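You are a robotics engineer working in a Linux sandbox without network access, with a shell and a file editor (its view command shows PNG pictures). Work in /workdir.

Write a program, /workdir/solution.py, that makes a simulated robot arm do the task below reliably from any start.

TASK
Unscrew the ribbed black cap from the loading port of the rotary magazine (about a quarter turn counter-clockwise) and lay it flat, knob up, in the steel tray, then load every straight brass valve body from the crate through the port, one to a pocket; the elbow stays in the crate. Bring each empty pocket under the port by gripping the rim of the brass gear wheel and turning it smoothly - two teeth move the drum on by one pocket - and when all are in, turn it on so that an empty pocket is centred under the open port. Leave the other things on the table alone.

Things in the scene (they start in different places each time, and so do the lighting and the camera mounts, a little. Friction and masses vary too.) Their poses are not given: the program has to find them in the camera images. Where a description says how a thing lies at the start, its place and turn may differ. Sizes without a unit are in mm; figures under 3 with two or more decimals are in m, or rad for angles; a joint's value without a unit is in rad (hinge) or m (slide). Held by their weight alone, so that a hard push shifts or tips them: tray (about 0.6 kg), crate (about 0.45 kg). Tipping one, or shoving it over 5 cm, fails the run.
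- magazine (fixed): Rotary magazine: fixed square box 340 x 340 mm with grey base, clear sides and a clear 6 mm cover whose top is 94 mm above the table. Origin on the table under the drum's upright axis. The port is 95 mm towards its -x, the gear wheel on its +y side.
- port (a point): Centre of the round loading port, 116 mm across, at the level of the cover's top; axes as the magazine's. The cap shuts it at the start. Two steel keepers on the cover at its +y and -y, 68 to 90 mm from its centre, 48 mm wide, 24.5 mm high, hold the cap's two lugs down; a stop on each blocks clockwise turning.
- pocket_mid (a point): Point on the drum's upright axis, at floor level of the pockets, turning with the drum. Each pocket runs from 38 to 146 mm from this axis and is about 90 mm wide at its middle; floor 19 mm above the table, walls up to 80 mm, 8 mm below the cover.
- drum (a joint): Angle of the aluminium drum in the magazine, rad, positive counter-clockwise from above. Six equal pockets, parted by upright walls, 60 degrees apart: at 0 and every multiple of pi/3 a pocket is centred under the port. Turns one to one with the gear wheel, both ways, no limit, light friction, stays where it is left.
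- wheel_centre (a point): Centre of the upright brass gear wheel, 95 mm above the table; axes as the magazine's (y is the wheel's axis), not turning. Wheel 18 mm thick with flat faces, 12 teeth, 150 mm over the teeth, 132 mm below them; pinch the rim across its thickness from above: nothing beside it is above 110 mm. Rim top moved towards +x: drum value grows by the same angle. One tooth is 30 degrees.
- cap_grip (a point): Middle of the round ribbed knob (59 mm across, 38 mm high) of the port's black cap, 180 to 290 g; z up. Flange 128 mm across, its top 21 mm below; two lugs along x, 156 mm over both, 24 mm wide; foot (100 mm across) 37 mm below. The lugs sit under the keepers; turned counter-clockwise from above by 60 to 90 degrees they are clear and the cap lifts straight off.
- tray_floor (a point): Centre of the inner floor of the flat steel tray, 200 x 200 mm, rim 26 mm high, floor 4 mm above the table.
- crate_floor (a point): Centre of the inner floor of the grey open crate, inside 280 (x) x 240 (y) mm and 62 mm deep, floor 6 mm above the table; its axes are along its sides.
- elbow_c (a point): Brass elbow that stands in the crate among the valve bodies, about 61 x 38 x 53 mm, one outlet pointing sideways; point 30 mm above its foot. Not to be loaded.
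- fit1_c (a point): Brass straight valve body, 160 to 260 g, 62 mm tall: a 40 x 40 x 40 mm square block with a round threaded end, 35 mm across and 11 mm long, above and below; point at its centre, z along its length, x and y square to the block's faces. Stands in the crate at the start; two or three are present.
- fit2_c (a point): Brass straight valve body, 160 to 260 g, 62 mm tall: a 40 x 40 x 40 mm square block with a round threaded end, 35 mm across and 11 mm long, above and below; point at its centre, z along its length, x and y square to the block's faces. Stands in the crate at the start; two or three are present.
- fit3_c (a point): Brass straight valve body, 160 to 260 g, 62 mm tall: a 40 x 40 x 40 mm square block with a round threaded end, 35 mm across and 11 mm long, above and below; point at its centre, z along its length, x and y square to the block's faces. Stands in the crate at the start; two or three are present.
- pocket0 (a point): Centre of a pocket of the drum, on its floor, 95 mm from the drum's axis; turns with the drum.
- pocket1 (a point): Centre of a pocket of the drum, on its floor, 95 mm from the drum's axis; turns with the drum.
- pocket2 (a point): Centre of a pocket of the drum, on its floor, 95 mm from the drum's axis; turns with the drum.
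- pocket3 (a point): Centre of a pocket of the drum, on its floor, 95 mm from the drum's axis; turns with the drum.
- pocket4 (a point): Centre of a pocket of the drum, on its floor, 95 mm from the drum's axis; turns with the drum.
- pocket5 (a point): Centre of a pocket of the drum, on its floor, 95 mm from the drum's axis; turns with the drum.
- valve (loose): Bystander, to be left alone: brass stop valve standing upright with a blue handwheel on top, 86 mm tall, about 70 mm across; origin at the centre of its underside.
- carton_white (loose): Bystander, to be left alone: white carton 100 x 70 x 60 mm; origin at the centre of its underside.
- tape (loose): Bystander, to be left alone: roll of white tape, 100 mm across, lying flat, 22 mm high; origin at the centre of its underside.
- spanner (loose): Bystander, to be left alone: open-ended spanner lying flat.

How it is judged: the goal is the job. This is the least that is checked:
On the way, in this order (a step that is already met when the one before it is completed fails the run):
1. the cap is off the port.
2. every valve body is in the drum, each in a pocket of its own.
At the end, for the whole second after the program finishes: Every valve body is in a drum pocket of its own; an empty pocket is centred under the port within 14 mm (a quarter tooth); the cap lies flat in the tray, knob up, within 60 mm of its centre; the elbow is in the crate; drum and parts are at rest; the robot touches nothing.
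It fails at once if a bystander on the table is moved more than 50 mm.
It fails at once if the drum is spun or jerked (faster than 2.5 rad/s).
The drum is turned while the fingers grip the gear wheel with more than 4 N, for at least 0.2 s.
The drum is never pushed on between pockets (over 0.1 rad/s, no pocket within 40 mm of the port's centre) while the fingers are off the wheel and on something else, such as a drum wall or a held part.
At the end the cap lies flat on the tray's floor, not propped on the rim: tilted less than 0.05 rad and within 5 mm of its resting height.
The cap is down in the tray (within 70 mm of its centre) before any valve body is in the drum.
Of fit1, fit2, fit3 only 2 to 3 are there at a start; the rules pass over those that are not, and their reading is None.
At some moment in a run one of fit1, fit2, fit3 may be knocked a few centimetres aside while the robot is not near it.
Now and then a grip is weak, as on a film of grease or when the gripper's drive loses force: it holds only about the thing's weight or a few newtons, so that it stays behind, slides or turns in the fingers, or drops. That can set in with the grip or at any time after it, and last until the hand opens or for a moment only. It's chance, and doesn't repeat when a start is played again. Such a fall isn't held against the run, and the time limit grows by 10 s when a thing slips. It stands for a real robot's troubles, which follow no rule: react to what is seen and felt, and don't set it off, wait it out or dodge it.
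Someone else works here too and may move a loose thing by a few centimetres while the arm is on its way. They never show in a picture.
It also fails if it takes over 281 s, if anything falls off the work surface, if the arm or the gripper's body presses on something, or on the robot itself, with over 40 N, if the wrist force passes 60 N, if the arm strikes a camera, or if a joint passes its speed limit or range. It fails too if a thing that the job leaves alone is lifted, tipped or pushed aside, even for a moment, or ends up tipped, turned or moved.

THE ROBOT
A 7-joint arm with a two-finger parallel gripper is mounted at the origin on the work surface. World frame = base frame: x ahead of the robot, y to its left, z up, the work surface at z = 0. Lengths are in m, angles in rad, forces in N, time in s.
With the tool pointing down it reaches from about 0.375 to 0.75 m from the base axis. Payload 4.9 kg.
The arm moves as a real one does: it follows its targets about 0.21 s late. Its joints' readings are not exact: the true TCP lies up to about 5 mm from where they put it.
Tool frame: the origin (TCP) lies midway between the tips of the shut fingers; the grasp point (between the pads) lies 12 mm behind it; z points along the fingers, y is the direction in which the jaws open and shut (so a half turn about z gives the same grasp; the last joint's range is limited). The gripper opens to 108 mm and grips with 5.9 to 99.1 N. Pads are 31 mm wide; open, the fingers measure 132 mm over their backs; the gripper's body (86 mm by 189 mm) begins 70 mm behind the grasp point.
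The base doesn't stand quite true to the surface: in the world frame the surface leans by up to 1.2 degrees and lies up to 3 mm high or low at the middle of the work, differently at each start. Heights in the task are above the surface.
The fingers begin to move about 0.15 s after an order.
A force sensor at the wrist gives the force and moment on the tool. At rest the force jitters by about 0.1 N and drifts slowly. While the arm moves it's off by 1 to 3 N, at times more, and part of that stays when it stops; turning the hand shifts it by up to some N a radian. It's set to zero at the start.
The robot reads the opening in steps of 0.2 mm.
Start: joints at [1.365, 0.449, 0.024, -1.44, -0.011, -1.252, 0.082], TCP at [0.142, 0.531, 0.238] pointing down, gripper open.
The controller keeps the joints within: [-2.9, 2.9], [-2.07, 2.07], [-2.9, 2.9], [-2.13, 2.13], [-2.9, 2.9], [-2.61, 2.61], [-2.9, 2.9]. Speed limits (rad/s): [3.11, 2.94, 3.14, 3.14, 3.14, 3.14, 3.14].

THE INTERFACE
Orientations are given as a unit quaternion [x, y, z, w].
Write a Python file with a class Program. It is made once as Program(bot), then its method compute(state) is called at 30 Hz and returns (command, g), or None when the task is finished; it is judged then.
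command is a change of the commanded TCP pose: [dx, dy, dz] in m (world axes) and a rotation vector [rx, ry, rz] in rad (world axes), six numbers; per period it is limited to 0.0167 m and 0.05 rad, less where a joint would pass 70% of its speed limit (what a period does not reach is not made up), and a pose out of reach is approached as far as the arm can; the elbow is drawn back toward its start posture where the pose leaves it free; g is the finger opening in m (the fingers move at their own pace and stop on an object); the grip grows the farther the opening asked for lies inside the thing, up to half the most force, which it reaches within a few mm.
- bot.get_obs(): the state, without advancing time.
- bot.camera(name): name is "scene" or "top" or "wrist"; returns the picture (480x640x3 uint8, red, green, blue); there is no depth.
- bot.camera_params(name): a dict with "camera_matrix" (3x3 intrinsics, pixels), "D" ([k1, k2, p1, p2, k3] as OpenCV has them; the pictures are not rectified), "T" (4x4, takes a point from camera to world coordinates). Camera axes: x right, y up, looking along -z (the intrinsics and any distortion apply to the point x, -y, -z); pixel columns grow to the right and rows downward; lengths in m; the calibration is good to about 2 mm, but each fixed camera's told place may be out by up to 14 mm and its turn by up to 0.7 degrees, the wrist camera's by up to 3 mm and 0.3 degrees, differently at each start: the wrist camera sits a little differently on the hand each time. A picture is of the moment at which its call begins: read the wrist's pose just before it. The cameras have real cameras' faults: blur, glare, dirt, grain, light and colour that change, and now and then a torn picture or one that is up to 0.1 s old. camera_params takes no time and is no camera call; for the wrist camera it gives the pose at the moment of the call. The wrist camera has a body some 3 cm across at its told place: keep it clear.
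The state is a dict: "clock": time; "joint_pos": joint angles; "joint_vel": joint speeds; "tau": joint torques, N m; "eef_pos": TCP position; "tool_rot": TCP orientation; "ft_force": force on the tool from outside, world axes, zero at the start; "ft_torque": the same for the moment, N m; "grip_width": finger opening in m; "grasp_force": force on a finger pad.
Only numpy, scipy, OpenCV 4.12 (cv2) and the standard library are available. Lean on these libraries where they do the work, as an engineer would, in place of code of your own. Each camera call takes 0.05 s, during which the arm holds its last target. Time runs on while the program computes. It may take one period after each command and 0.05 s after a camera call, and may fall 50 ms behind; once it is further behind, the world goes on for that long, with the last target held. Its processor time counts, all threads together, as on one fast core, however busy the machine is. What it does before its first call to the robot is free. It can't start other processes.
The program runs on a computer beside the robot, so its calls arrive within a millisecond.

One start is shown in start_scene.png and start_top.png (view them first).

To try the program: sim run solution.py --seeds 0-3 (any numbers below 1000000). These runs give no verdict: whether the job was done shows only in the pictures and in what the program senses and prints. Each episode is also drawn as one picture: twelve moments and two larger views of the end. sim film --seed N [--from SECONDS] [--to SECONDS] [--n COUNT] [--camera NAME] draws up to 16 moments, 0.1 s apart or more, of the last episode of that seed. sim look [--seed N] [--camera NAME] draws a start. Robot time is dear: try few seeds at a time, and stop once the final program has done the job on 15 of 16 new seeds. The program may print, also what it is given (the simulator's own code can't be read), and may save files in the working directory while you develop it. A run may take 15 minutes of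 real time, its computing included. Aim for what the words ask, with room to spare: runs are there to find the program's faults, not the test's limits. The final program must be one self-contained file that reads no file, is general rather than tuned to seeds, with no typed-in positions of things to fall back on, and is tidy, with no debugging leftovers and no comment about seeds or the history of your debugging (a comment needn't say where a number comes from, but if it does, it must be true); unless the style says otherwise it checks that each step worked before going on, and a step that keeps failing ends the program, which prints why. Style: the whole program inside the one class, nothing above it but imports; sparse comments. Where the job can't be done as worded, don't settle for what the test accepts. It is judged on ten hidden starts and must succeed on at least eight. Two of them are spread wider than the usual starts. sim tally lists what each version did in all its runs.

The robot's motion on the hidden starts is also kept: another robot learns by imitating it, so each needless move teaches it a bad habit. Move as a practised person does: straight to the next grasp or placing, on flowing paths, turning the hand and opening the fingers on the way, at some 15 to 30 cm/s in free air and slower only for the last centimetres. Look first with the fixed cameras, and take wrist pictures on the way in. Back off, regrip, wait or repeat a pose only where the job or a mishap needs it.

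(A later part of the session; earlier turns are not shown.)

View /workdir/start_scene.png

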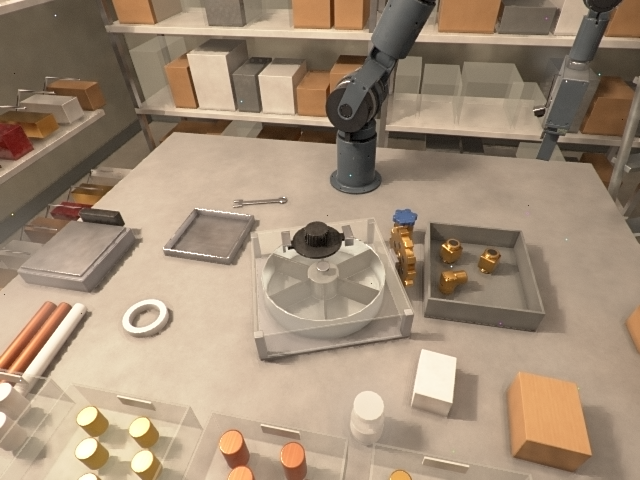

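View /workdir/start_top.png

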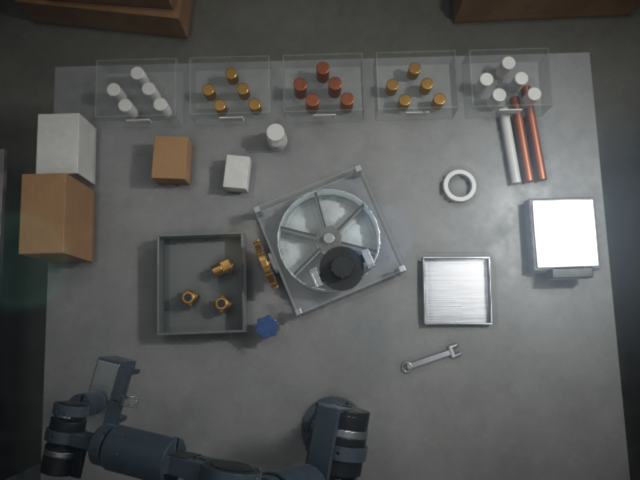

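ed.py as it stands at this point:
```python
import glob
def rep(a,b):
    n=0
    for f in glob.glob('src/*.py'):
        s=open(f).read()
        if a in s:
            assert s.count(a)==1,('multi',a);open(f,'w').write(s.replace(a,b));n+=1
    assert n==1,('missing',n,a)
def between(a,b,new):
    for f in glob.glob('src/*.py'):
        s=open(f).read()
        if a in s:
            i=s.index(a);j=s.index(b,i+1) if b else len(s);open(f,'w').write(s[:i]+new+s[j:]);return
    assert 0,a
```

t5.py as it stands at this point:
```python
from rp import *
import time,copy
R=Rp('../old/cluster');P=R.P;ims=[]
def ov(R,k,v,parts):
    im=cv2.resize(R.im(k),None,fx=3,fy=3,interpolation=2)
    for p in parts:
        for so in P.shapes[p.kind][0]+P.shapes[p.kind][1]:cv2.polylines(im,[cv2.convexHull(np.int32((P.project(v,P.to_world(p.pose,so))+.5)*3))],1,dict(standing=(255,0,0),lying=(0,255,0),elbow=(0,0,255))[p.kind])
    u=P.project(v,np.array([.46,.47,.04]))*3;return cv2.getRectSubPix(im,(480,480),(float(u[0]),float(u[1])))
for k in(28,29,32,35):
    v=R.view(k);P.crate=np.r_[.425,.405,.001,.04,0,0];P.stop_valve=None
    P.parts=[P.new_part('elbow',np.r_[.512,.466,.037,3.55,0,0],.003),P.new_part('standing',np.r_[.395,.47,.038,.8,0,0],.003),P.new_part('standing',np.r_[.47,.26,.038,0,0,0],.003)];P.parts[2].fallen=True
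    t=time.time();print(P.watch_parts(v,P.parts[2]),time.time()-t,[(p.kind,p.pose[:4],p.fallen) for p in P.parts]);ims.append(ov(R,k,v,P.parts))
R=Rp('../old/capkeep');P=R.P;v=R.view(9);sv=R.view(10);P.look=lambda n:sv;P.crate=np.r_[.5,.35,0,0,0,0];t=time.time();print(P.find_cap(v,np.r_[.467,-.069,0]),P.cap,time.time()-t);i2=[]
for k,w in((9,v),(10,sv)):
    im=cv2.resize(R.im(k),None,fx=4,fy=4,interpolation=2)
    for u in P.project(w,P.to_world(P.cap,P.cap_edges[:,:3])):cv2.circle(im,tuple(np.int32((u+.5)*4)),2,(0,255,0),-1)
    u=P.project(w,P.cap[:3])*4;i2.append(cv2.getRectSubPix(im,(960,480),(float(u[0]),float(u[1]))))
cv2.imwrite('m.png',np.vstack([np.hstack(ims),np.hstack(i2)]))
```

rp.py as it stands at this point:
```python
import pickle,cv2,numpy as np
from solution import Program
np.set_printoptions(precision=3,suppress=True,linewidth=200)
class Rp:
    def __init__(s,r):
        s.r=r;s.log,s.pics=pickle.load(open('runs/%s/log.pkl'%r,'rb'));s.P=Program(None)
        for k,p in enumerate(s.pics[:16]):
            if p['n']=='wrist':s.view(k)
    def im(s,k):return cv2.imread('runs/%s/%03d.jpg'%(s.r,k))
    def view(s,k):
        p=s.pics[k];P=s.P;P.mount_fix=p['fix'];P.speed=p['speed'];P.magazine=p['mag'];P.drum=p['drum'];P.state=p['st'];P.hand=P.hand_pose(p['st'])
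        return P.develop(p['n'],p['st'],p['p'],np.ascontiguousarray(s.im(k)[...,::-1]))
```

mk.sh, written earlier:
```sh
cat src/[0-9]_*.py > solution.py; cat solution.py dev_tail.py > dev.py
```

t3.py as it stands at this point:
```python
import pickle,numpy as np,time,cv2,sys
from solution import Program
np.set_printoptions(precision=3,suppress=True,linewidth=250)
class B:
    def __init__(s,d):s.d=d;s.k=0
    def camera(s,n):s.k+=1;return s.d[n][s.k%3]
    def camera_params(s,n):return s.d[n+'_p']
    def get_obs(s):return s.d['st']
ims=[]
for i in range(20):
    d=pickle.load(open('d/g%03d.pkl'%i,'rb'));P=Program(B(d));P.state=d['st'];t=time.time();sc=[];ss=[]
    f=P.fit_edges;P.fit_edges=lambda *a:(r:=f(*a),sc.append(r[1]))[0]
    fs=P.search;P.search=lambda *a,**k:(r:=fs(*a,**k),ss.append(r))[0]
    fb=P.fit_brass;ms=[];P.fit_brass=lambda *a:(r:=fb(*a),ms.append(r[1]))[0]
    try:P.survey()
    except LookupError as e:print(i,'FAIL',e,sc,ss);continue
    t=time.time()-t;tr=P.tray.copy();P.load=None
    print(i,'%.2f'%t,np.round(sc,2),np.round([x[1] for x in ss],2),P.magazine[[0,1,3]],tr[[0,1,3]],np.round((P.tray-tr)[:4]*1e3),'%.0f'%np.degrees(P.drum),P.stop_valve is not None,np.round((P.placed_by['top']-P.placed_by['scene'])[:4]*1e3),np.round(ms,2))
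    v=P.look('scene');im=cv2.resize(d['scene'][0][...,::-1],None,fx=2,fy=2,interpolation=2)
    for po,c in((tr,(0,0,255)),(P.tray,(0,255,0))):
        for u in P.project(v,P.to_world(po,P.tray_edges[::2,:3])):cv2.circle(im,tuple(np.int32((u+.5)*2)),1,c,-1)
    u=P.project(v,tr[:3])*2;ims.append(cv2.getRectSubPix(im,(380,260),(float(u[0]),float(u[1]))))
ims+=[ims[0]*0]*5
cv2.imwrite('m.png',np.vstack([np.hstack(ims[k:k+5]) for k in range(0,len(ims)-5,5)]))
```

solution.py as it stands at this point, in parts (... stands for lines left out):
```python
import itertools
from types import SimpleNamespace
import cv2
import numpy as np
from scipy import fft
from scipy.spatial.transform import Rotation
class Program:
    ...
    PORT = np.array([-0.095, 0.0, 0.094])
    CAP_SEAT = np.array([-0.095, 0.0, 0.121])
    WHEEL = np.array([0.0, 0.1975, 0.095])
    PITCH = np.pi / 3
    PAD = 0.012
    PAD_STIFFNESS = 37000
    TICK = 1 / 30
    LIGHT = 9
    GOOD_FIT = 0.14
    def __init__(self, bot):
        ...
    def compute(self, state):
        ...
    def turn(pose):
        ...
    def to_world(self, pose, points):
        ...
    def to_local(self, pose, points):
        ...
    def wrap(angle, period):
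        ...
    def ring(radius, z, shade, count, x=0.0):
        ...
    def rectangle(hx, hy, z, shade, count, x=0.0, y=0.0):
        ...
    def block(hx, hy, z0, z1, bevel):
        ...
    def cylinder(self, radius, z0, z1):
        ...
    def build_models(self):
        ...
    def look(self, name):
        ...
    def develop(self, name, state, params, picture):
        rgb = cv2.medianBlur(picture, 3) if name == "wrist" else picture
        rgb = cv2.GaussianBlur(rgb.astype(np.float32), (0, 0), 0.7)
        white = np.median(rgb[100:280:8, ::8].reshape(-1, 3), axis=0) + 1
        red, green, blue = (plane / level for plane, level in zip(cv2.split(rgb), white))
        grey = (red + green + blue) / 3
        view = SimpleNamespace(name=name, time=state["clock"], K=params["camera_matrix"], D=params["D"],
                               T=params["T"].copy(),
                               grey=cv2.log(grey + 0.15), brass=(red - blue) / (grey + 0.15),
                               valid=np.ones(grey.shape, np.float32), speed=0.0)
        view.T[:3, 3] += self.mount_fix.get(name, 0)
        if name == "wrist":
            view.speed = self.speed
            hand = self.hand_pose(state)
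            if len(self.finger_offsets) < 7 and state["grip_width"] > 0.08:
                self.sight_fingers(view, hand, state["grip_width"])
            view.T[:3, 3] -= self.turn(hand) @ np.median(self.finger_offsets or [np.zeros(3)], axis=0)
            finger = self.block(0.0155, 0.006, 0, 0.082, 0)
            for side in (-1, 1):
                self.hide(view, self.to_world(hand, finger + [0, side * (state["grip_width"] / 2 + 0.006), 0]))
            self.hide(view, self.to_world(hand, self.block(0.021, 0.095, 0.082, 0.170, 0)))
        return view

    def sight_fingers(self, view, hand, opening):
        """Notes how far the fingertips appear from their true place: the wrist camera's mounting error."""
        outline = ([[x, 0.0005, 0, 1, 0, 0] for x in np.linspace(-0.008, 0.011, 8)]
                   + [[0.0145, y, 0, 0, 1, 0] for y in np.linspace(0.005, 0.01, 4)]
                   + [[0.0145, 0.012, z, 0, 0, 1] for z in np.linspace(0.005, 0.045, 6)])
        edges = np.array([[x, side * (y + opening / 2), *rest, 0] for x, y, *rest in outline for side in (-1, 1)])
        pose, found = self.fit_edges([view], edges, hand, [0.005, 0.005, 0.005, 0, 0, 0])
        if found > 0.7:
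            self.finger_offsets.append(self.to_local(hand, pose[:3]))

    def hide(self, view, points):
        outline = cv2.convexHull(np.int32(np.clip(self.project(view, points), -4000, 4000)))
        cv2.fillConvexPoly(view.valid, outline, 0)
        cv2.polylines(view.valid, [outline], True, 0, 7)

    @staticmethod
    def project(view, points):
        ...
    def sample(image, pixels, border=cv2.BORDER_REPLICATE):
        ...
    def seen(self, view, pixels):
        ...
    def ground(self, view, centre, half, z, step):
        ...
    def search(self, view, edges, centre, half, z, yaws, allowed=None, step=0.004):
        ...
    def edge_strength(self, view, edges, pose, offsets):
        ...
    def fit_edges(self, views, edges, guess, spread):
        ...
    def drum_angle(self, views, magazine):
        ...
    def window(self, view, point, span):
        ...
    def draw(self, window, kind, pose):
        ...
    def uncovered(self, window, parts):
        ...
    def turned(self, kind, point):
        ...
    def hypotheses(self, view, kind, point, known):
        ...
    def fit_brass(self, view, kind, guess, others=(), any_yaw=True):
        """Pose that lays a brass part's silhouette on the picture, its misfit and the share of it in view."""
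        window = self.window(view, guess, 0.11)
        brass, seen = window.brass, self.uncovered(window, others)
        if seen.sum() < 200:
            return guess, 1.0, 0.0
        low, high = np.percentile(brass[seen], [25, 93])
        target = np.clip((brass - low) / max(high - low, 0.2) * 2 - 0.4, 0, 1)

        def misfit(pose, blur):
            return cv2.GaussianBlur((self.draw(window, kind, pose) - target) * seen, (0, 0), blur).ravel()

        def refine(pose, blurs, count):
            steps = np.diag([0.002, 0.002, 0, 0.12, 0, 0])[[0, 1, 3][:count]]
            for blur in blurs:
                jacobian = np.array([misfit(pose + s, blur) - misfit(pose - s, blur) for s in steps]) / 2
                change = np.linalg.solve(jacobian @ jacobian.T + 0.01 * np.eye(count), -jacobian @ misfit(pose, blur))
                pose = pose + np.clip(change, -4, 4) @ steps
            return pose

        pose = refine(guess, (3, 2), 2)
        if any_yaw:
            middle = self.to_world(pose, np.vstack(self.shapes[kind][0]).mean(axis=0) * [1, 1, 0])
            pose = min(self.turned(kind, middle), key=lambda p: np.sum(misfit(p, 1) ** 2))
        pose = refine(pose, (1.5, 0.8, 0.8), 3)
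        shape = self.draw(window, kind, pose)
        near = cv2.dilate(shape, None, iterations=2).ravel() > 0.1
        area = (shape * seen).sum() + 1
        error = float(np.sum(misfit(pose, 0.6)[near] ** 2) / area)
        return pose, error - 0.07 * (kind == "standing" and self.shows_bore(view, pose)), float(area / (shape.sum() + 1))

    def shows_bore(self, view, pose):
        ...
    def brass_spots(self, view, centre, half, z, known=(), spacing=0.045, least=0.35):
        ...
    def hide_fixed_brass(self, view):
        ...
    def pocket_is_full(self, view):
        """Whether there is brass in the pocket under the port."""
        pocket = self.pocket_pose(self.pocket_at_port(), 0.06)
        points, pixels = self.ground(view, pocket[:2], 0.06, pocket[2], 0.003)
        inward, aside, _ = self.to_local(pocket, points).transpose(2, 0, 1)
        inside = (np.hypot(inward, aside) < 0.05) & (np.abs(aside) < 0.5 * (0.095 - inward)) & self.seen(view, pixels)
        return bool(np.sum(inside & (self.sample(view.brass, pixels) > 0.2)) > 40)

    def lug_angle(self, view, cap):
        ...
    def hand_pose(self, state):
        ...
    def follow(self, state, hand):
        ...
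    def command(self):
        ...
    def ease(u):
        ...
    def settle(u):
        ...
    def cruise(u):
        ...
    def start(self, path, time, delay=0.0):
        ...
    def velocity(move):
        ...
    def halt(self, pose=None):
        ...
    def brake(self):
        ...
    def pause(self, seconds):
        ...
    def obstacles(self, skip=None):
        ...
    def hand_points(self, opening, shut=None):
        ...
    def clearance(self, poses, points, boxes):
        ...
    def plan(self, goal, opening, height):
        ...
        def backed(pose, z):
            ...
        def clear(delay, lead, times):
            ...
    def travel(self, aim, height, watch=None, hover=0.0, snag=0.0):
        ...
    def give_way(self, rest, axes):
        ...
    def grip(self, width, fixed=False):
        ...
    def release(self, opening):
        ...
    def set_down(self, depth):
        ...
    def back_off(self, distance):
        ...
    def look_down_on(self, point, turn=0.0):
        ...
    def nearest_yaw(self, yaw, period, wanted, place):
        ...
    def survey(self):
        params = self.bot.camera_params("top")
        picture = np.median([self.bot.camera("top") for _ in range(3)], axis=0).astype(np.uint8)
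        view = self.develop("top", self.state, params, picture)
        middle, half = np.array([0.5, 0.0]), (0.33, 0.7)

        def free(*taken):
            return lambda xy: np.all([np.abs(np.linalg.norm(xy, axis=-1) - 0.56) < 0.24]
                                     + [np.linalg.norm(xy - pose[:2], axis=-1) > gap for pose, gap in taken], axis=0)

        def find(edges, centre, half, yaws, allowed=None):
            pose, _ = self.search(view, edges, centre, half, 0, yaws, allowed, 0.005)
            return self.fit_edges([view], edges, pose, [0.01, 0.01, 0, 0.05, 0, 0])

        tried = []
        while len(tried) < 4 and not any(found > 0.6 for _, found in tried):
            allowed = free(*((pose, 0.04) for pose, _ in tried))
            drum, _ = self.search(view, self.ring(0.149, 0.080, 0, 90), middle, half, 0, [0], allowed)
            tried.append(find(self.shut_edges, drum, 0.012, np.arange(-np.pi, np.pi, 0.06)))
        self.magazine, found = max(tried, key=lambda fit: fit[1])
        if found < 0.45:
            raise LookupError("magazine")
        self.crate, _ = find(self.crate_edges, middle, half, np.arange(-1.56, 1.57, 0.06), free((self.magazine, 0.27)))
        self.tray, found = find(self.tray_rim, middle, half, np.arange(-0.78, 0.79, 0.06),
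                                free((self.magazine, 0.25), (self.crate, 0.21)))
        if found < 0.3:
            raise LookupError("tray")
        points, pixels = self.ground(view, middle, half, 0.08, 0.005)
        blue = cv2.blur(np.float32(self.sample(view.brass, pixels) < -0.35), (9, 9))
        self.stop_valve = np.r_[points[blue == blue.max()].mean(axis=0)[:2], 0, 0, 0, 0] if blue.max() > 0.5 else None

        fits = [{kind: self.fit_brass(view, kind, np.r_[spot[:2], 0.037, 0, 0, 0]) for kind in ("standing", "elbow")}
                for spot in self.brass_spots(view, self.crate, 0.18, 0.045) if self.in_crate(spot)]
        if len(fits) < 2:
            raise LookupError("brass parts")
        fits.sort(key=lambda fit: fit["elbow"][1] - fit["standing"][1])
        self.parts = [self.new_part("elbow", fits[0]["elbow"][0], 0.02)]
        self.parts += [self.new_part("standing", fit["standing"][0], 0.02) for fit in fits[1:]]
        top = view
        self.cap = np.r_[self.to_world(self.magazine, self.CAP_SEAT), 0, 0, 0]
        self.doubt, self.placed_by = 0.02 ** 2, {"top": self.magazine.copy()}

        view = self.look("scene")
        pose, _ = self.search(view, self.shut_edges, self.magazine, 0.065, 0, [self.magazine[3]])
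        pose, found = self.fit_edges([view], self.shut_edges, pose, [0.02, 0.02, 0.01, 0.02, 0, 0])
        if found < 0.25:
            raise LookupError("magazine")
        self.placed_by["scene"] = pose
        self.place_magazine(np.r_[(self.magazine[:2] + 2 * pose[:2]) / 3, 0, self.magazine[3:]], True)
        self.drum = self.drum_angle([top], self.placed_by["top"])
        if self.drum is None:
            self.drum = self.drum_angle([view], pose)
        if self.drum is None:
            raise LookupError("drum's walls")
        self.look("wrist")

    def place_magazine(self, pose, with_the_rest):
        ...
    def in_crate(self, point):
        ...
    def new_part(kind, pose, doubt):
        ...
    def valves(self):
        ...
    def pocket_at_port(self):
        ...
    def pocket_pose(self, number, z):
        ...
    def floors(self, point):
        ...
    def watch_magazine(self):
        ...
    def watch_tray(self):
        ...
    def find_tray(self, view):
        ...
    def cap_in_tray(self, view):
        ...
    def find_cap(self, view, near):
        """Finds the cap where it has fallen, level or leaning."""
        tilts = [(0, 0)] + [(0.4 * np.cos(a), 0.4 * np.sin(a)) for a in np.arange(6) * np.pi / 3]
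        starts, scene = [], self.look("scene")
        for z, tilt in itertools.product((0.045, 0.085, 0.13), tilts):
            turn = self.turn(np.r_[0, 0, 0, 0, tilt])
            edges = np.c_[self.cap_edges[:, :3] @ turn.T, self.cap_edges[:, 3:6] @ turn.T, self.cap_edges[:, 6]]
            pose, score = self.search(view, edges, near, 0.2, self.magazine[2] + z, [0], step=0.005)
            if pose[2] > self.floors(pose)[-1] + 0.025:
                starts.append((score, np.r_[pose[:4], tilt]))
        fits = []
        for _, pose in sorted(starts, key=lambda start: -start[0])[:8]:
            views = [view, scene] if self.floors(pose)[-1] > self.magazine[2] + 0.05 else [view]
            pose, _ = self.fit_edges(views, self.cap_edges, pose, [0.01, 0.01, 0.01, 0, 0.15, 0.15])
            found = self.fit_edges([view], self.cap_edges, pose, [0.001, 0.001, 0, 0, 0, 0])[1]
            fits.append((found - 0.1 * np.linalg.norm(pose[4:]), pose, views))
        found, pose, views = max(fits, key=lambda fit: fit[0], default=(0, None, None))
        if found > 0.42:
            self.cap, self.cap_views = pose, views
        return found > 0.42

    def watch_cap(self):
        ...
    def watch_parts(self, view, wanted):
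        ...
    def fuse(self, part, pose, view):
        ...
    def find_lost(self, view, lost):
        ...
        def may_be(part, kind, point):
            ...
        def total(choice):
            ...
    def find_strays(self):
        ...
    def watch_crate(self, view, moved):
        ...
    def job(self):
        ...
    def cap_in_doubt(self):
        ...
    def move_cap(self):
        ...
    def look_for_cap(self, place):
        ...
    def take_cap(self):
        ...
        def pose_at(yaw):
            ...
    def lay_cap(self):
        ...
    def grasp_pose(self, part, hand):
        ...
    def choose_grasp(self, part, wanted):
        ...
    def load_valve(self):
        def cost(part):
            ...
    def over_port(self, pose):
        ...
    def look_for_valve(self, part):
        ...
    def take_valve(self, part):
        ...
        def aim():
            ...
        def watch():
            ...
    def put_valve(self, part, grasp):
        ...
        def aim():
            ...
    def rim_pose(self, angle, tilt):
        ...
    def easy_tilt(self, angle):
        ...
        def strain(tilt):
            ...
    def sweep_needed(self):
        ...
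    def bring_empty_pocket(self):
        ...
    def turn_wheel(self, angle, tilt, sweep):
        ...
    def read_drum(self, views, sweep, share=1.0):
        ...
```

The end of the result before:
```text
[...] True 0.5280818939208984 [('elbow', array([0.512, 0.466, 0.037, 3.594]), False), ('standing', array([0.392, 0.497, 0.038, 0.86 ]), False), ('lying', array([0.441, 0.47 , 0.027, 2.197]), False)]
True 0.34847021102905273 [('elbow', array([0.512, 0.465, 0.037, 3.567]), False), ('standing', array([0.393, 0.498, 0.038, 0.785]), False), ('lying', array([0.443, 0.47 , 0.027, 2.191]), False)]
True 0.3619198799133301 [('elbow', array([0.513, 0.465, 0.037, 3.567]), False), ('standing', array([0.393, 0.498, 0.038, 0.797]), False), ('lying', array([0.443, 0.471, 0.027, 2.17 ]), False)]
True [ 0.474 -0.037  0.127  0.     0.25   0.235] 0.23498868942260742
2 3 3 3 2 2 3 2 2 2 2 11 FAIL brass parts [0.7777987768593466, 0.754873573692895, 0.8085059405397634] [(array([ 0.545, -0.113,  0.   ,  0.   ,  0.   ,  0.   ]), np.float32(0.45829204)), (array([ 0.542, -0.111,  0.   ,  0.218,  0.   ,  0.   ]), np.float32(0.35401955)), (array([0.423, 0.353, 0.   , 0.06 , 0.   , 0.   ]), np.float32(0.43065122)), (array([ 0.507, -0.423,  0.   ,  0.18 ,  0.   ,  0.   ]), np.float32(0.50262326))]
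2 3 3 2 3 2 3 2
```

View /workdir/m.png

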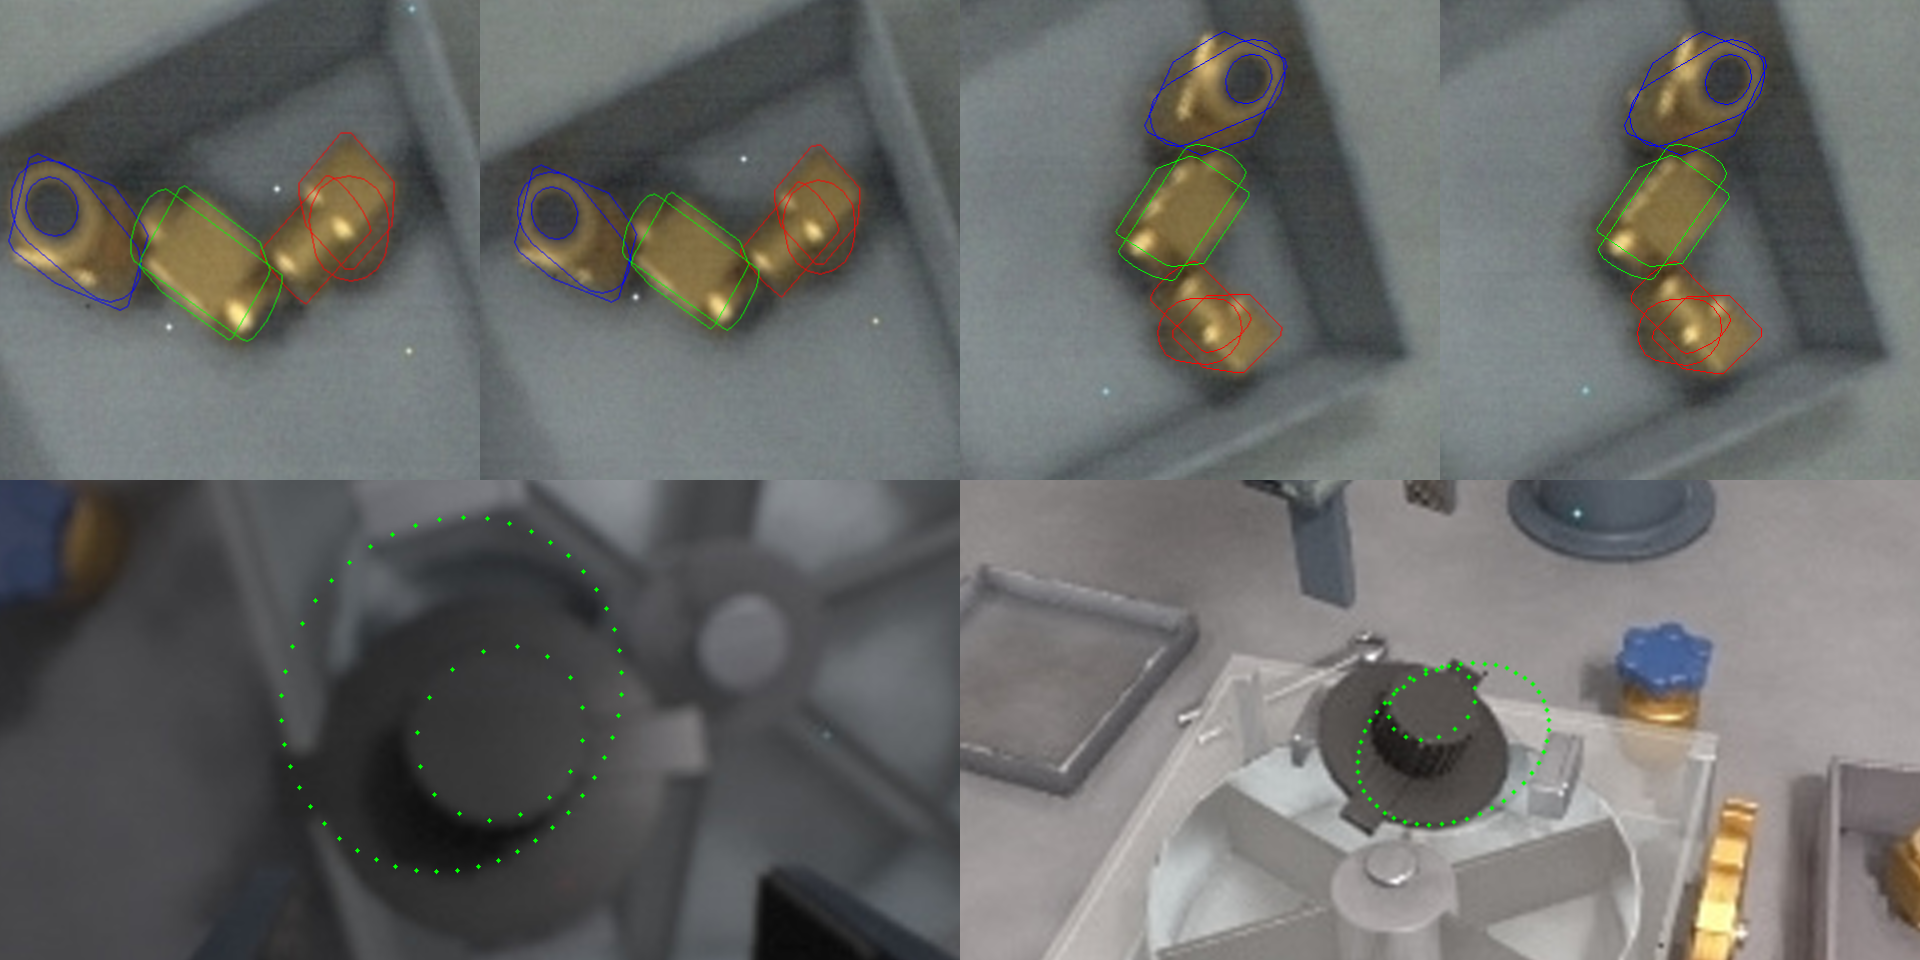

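```bash
cd /workdir; python3 - <<'E'
from ed import *
rep("""        view = SimpleNamespace(name=name,""","""        # Yellowness is scaled by the strongest nearby, so that glare and haze do not hide the brass.
        brass = (red - blue) / (grey + 0.15)
        level = cv2.dilate(cv2.blur(brass[::4, ::4], (2, 2)), np.ones((13, 13)))
        brass *= 0.65 / cv2.resize(np.maximum(cv2.blur(level, (5, 5)), 0.3), grey.shape[::-1])
        view = SimpleNamespace(name=name,""")
rep("brass=(red - blue) / (grey + 0.15),","brass=brass,")
rep("pixels) > 0.2)) > 40)","pixels) > 0.3)) > 40)")
rep("pixels) < -0.35)","pixels) < -0.6)")
rep("max(high - low, 0.2)","max(high - low, 0.35)")
between("        starts, scene = [], self.look(\"scene\")","        found, pose, views = max(fits",'''        scene, fits = self.look("scene"), []
        for source in (view, scene):
            starts = []
            for z, tilt in itertools.product((0.045, 0.085, 0.135), tilts):
                turn = self.turn(np.r_[0, 0, 0, 0, tilt])
                edges = np.c_[self.cap_edges[:, :3] @ turn.T, self.cap_edges[:, 3:6] @ turn.T, self.cap_edges[:, 6]]
                pose, score = self.search(source, edges, near, 0.2, self.magazine[2] + z, [0], step=0.005)
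                if pose[2] > self.floors(pose)[-1] + 0.025:
                    starts.append((score, np.r_[pose[:4], tilt]))
            for _, pose in sorted(starts, key=lambda start: -start[0])[:6]:
                # The scene camera is aligned well enough to share the fit only at the magazine.
                views = [view, scene] if self.floors(pose)[-1] > self.magazine[2] + 0.05 else [view]
                for _ in range(2):
                    pose, found = self.fit_edges(views, self.cap_edges, pose, [0.01, 0.01, 0.01, 0, 0.15, 0.15])
                fits.append((found + 0.4 * self.cap_darkness(views, pose) - 0.1 * np.linalg.norm(pose[4:]), pose, views))
''')
rep("""        if found > 0.42:
            self.cap, self.cap_views = pose, views
        return found > 0.42
""","""        if found > 0.7:
            self.cap, self.cap_views = pose, views
        return found > 0.7

    def cap_darkness(self, views, pose):
        \"\"\"Share of the flange's edge that is darker than what lies just outside it.\"\"\"
        rings = self.to_world(pose, [self.ring(radius, -0.021, 0, 36)[:, :3] for radius in (0.056, 0.074)])
        return np.mean([np.diff(self.sample(view.grey, self.project(view, rings)), axis=0) > 0.08 for view in views])
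""")
E
sh mk.sh; OMP_NUM_THREADS=1 python3 t5.py;  OMP_NUM_THREADS=1 python3 - <<'E'
s=open('t3.py').read().replace("'m.png'","'m2.png'").replace("print(i,'%.2f'%t,","print(len(P.parts)-1,None if P.stop_valve is None else P.stop_valve[:2],np.round(ms,2));(i,")
exec(s)
E
cat > t6.py <<'E'
from rp import *
import os
for r in('45041','48373','49107','51396'):
  if not os.path.exists('old/%s/log.pkl'%r):continue
  R=Rp('../old/'+r);P=R.P;n=len(R.pics)
  for k in(n-1,n-2):
    v=R.view(k);d=P.drum;o=[]
    for j in range(6):
        P.drum=d;pk=P.pocket_pose(j,.06);points,pixels=P.ground(v,pk[:2],.06,pk[2],.003);i,a,_=P.to_local(pk,points).transpose(2,0,1)
        o.append(int(np.sum((np.hypot(i,a)<.05)&(abs(a)<.5*(.095-i))&(P.sample(v.brass,pixels)>.3))))
    print(r,v.name,o)
E
python3 t6.py
```

View /workdir/m.png

```text
True 0.4944150447845459 [('elbow', array([0.511, 0.465, 0.037, 3.577]), False), ('standing', array([0.391, 0.498, 0.038, 0.853]), False), ('lying', array([0.44 , 0.47 , 0.027, 2.183]), False)]
True 0.5862982273101807 [('elbow', array([0.512, 0.465, 0.037, 3.585]), False), ('standing', array([0.391, 0.497, 0.038, 0.868]), False), ('lying', array([0.441, 0.47 , 0.027, 2.186]), False)]
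True 0.3907310962677002 [('elbow', array([0.512, 0.465, 0.037, 3.572]), False), ('standing', array([0.393, 0.498, 0.038, 0.782]), False), ('lying', array([0.444, 0.47 , 0.027, 2.181]), False)]
True 0.38913488388061523 [('elbow', array([0.513, 0.465, 0.037, 3.572]), False), ('standing', array([0.393, 0.498, 0.038, 0.796]), False), ('lying', array([0.443, 0.47 , 0.027, 2.174]), False)]
True [ 0.477 -0.048  0.128  0.     0.148 -0.363] 0.5434598922729492
2 [0.327 0.115] [ 0.42  0.02 -0.01  0.25 -0.01  0.29]
3 [0.284 0.122] [ 0.4   0.02 -0.02  0.25 -0.02  0.24  0.01  0.24]
3 [0.368 0.123] [ 0.47  0.03 -0.03  0.26 -0.02  0.25 -0.02  0.25]
3 [0.307 0.167] [ 0.48  0.04  0.02  0.24  0.    0.2  -0.01  0.22]
2 [0.371 0.123] [0.41 0.03 0.01 0.24 0.   0.25]
2 [0.371 0.179] [ 0.46  0.02 -0.    0.23 -0.01  0.26]
3 [0.345 0.129] [ 0.43  0.02  0.01  0.22 -0.02  0.26 -0.02  0.25]
2 [0.359 0.161] [ 0.4   0.02  0.    0.22 -0.01  0.25]
2 [0.389 0.124] [0.45 0.02 0.01 0.22 0.02 0.21]
2 [0.296 0.05 ] [ 0.5   0.01 -0.01  0.25 -0.01  0.26]
2 [0.354 0.116] [ 0.49  0.03 -0.01  0.26 -0.01  0.25]
3 [0.331 0.126] [ 0.46  0.02 -0.01  0.26 -0.02  0.28 -0.03  0.28]
2 [0.281 0.133] [0.48 0.01 0.   0.19 0.01 0.23]
3 [0.295 0.086] [ 0.43  0.05 -0.01  0.28  0.01  0.25  0.    0.27]
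3 [0.305 0.112] [ 0.42  0.07 -0.01  0.24 -0.01  0.24  0.01  0.26]
2 [0.308 0.111] [ 0.46  0.02 -0.01  0.23  0.    0.24]
3 [0.299 0.169] [0.42 0.08 0.02 0.25 0.01 0.25 0.02 0.24]
2 [0.304 0.085] [ 0.43  0.02 -0.01  0.23 -0.01  0.23]
3 [0.325 0.119] [ 0.47  0.02 -0.02  0.21 -0.01  0.24 -0.02  0.25]
2 [0.303 0.196] [ 0.43  0.02 -0.01  0.24 -0.01  0.25]
45041 top [181, 183, 131, 0, 0, 0]
45041 scene [260, 233, 236, 0, 0, 0]
48373 top [168, 149, 0, 0, 0, 0]
48373 scene [258, 161, 0, 0, 0, 0]
49107 top [168, 174, 102, 0, 0, 0]
49107 scene [295, 335, 288, 0, 0, 0]
51396 top [0, 155, 157, 130, 0, 0]
51396 scene [0, 103, 147, 150, 0, 0]
```

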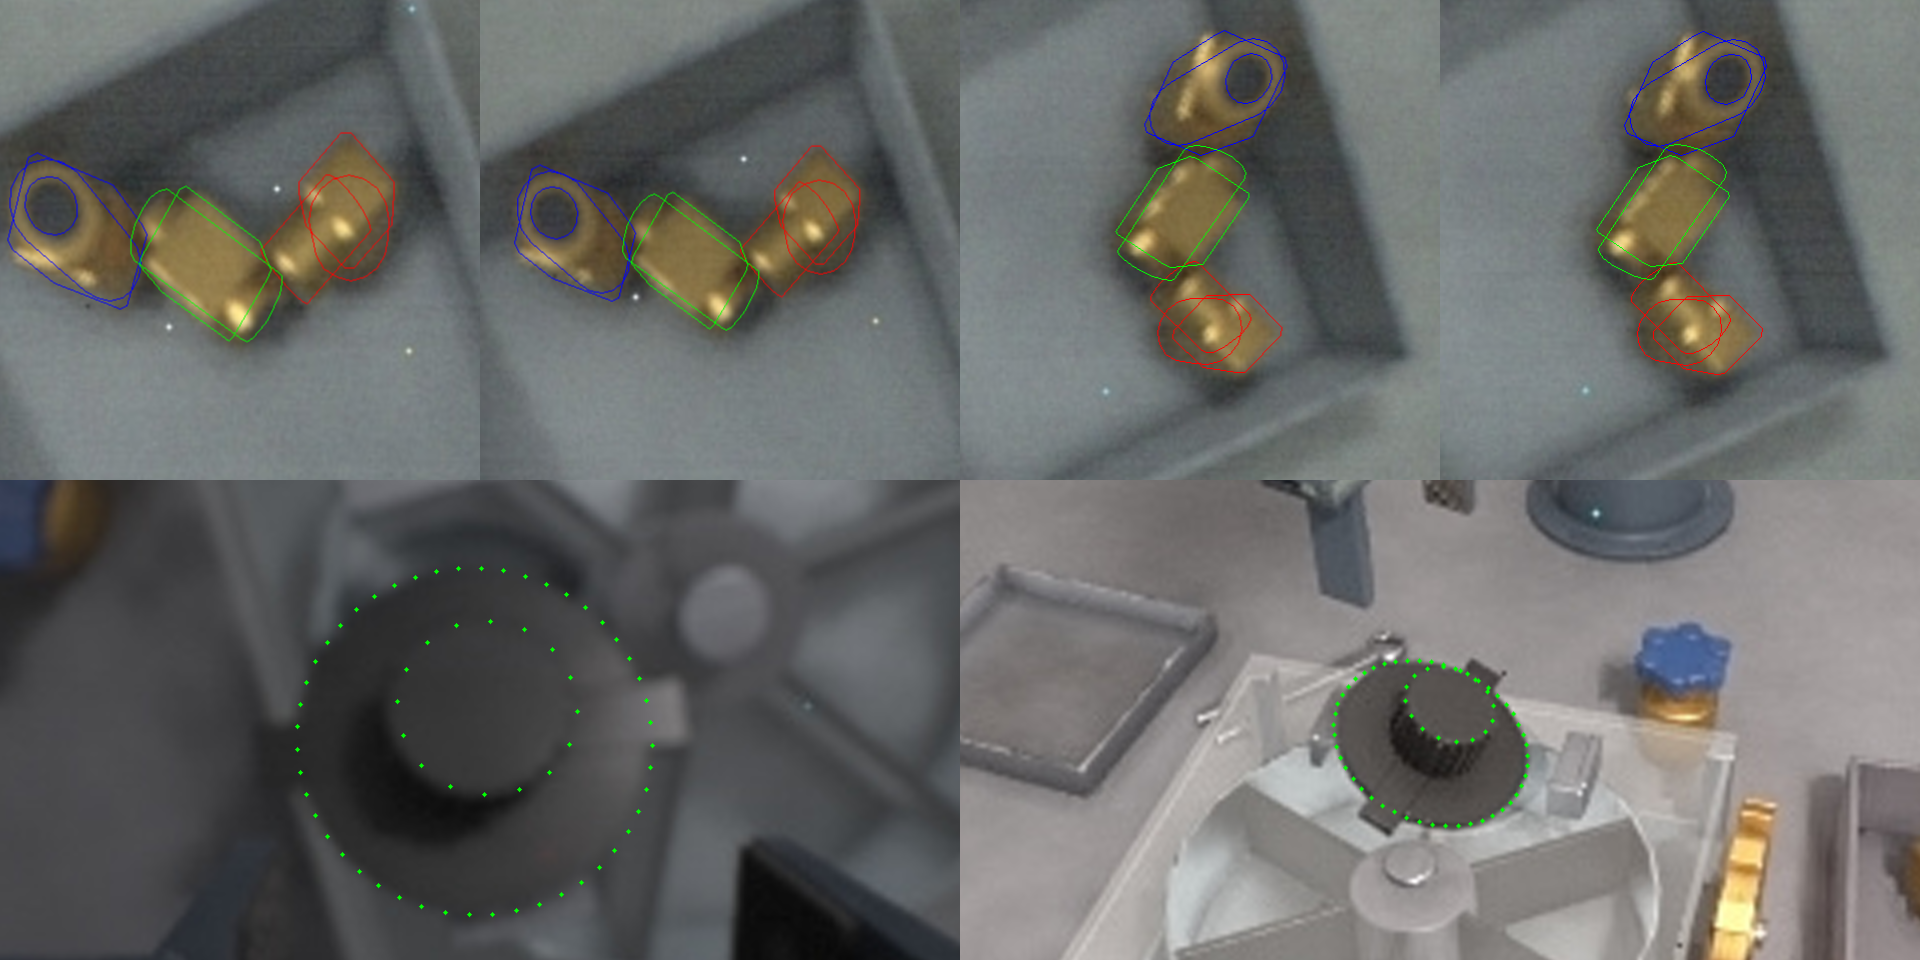

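```bash
cd /workdir; . ./mkf.sh; rm -rf runs/*
mkf fa.py "[('lay_cap','z>.125',.3,.002),('put_valve','z>.05',.3,.002),('put_valve','dp<.17',.3,.002),('put_valve','dp<.03',.3,.002),('put_valve','z>.04',.25,.001)]"
mkf fb.py "[('lay_cap','tv<.19',.3,.002),('put_valve','y<.4 and z>.1',.3,.002),('turn_wheel','t>1.0',.6,.001),('put_valve','dp<.12',.3,.002)]"
(sim run fa.py --seeds 22; sim run fb.py --seeds 6) | grep -v drawn; show
```

```text
seed 22: ran (60.83 s, 0.25 s of it while the program computed)
  peaks (forces smoothed over 0.04 s; joint_speed as a share of its limit): {'wrist_N': 27.73, 'joint_speed': 0.62}
  printed:
    Stopped: there is no room to grip a valve body where it lies
    id 45041 t 59.3 filled {0, 1} drum 117.0
1 run
seed 6: ran (37.15 s, 0.3 s of it while the program computed)
  peaks (forces smoothed over 0.04 s; joint_speed as a share of its limit): {'wrist_N': 12.74, 'joint_speed': 0.42}; upsets: ['fit2 knocked at 20.4 s']
  printed:
    Stopped: cannot find a valve body that was dropped or moved
    id 96275 t 35.5 filled set() drum 1.5
1 run
runs/45041
  6.72 take_cap True 6.3s hand [ 0.479 -0.038  0.111  1.267 -0.001] w 58.4 gf 49 Fmax 3 drum -22.8
  7.16 FAULT lay_cap z>.125 [-0.095 -0.     0.128]
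  7.56 travel slipped 0.8s hand [ 0.473 -0.056  0.176  1.282 -0.   ] w 60.6 gf 0 Fmax 4 drum -22.8
  7.56 lay_cap False 0.8s hand [ 0.473 -0.056  0.176  1.282 -0.   ] w 60.6 gf 0 Fmax 4 drum -22.8
  8.82 look_for_cap None 1.0s hand [ 0.467 -0.069  0.249  1.257 -0.   ] w 94.9 gf 0 Fmax 1 drum -22.8
 11.63 take_cap True 2.8s hand [ 0.473 -0.05   0.124  1.256  0.364] w 58.4 gf 50 Fmax 19 drum -22.8
 15.25 lay_cap True 3.6s hand [ 0.355 -0.406  0.038  0.745 -0.   ] w 61.5 gf 0 Fmax 28 drum -22.8
 21.10 turn_wheel [0.196 0.2  ] 1.3s hand [ 0.592  0.154  0.139 -0.047  0.195] w 18.0 gf 22 Fmax 12 drum -0.5
 24.40 take_valve grasp [ 0.     0.    -0.004  0.     0.   ] open 66 room 20.4 3.0s hand [ 0.452  0.283  0.032  0.51  -0.001] w 39.8 gf 49 Fmax 4 drum -0.5
 24.90 FAULT put_valve z>.05 [-0.137  0.319  0.053]
 25.30 travel slipped 0.9s hand [ 0.456  0.255  0.143  0.599 -0.004] w 41.8 gf 0 Fmax 5 drum -0.5
 25.47 put_valve False 1.1s hand [ 0.457  0.244  0.162  0.631 -0.006] w 32.0 gf 0 Fmax 5 drum -0.5
 25.90 look_for_valve None 0.2s hand [0.456 0.24  0.165 0.645 0.001] w 44.7 gf 0 Fmax 0 drum -0.5
 28.13 take_valve grasp [ 0.     0.    -0.004  1.571  0.   ] open 66 room 15.7 2.2s hand [ 0.439  0.404  0.032  1.498 -0.001] w 39.8 gf 50 Fmax 4 drum -0.5
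 30.00 FAULT put_valve dp<.17 [-0.116  0.167  0.201]
 30.35 travel slipped 2.2s hand [ 0.474  0.034  0.202  1.514 -0.001] w 41.7 gf 0 Fmax 6 drum -0.5
 30.52 put_valve False 2.4s hand [ 0.476  0.007  0.205  1.511 -0.   ] w 39.0 gf 0 Fmax 6 drum -0.5
 31.02 look_for_valve None 0.2s hand [ 0.476 -0.001  0.205  1.516 -0.001] w 51.8 gf 0 Fmax 1 drum -0.5
 33.07 take_valve grasp [ 0.     0.    -0.006  0.     0.   ] open 66 room 10.0 2.0s hand [ 0.473  0.123  0.108  1.524 -0.001] w 39.8 gf 49 Fmax 9 drum -0.5
 34.57 FAULT put_valve dp<.03 [-0.095  0.028  0.181]
 34.90 travel slipped 1.8s hand [ 0.477 -0.037  0.129  1.513  0.001] w 41.7 gf 0 Fmax 8 drum -0.5
 35.07 put_valve False 2.0s hand [ 0.481 -0.037  0.149  1.517 -0.001] w 39.0 gf 0 Fmax 8 drum -0.5
 35.60 look_for_valve None 0.2s hand [ 0.479 -0.038  0.155  1.517 -0.   ] w 51.8 gf 0 Fmax 0 drum -0.5
 41.08 turn_wheel [0.528 0.425] 2.2s hand [ 0.602  0.154  0.134 -0.026  0.439] w 18.1 gf 23 Fmax 20 drum 57.0
 44.27 take_valve grasp [ 0.     0.    -0.004  0.     0.   ] open 66 room 15.6 2.9s hand [0.546 0.391 0.033 1.106 0.011] w 39.9 gf 49 Fmax 3 drum 57.0
 44.70 FAULT put_valve z>.04 [-0.047  0.432  0.042]
 45.13 travel slipped 0.9s hand [0.542 0.353 0.127 1.14  0.006] w 40.4 gf 0 Fmax 4 drum 57.0
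 45.30 put_valve False 1.0s hand [0.54  0.34  0.145 1.15  0.006] w 28.8 gf 0 Fmax 4 drum 57.0
 45.70 look_for_valve None 0.2s hand [0.537 0.336 0.146 1.155 0.012] w 41.5 gf 0 Fmax 1 drum 57.0
 47.40 take_valve grasp [ 0.     0.    -0.004  0.     0.   ] open 66 room 8.1 1.7s hand [0.543 0.379 0.033 1.141 0.01 ] w 39.9 gf 49 Fmax 6 drum 57.0
 51.27 put_valve True 3.9s hand [ 0.478 -0.036  0.047  1.488  0.014] w 42.8 gf 0 Fmax 12 drum 57.0
 57.07 turn_wheel [0.55  0.425] 2.3s hand [ 0.603  0.154  0.134 -0.025  0.441] w 18.3 gf 21 Fmax 21 drum 117.0
runs/96275
  6.85 take_cap True 6.4s hand [ 0.535 -0.01   0.112  1.535 -0.001] w 58.4 gf 50 Fmax 3 drum -29.1
  8.45 FAULT lay_cap tv<.19 [-0.157 -0.211  0.179]
  8.83 travel slipped 2.0s hand [ 0.509 -0.334  0.176  0.786  0.002] w 60.3 gf 0 Fmax 4 drum -29.1
  8.83 lay_cap False 2.0s hand [ 0.509 -0.334  0.176  0.786  0.002] w 60.3 gf 0 Fmax 4 drum -29.1
 10.10 look_for_cap None 1.0s hand [ 0.506 -0.366  0.249  0.7    0.   ] w 94.9 gf 0 Fmax 2 drum -29.1
 12.85 take_cap True 2.8s hand [ 0.536 -0.389  0.05   0.438 -0.171] w 58.7 gf 49 Fmax 3 drum -29.1
 14.55 lay_cap True 1.7s hand [ 0.504 -0.413  0.042  0.587  0.   ] w 62.0 gf 0 Fmax 6 drum -29.1
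 20.65 turn_wheel [0.249 0.25 ] 1.4s hand [0.596 0.206 0.14  0.215 0.25 ] w 18.0 gf 20 Fmax 11 drum 1.5
 26.55 take_valve None 5.6s hand [ 0.443  0.447  0.059 -0.306 -0.   ] w 51.5 gf 50 Fmax 10 drum 1.5
 26.95 look_for_valve None 0.2s hand [ 0.442  0.447  0.059 -0.306  0.   ] w 64.2 gf 0 Fmax 1 drum 1.5
 29.47 take_valve grasp [ 0.    -0.008 -0.004 -1.571  0.   ] open 66 room 12.4 2.5s hand [ 0.406  0.473  0.034 -0.731 -0.   ] w 40.1 gf 49 Fmax 12 drum 1.5
 30.93 FAULT put_valve y<.4 and z>.1 [-0.113  0.395  0.217]
 31.37 travel slipped 1.9s hand [ 0.463  0.259  0.22  -0.996 -0.002] w 42.1 gf 0 Fmax 14 drum 1.5
 31.53 put_valve False 2.1s hand [ 0.468  0.242  0.22  -1.018 -0.001] w 30.1 gf 0 Fmax 14 drum 1.5
```

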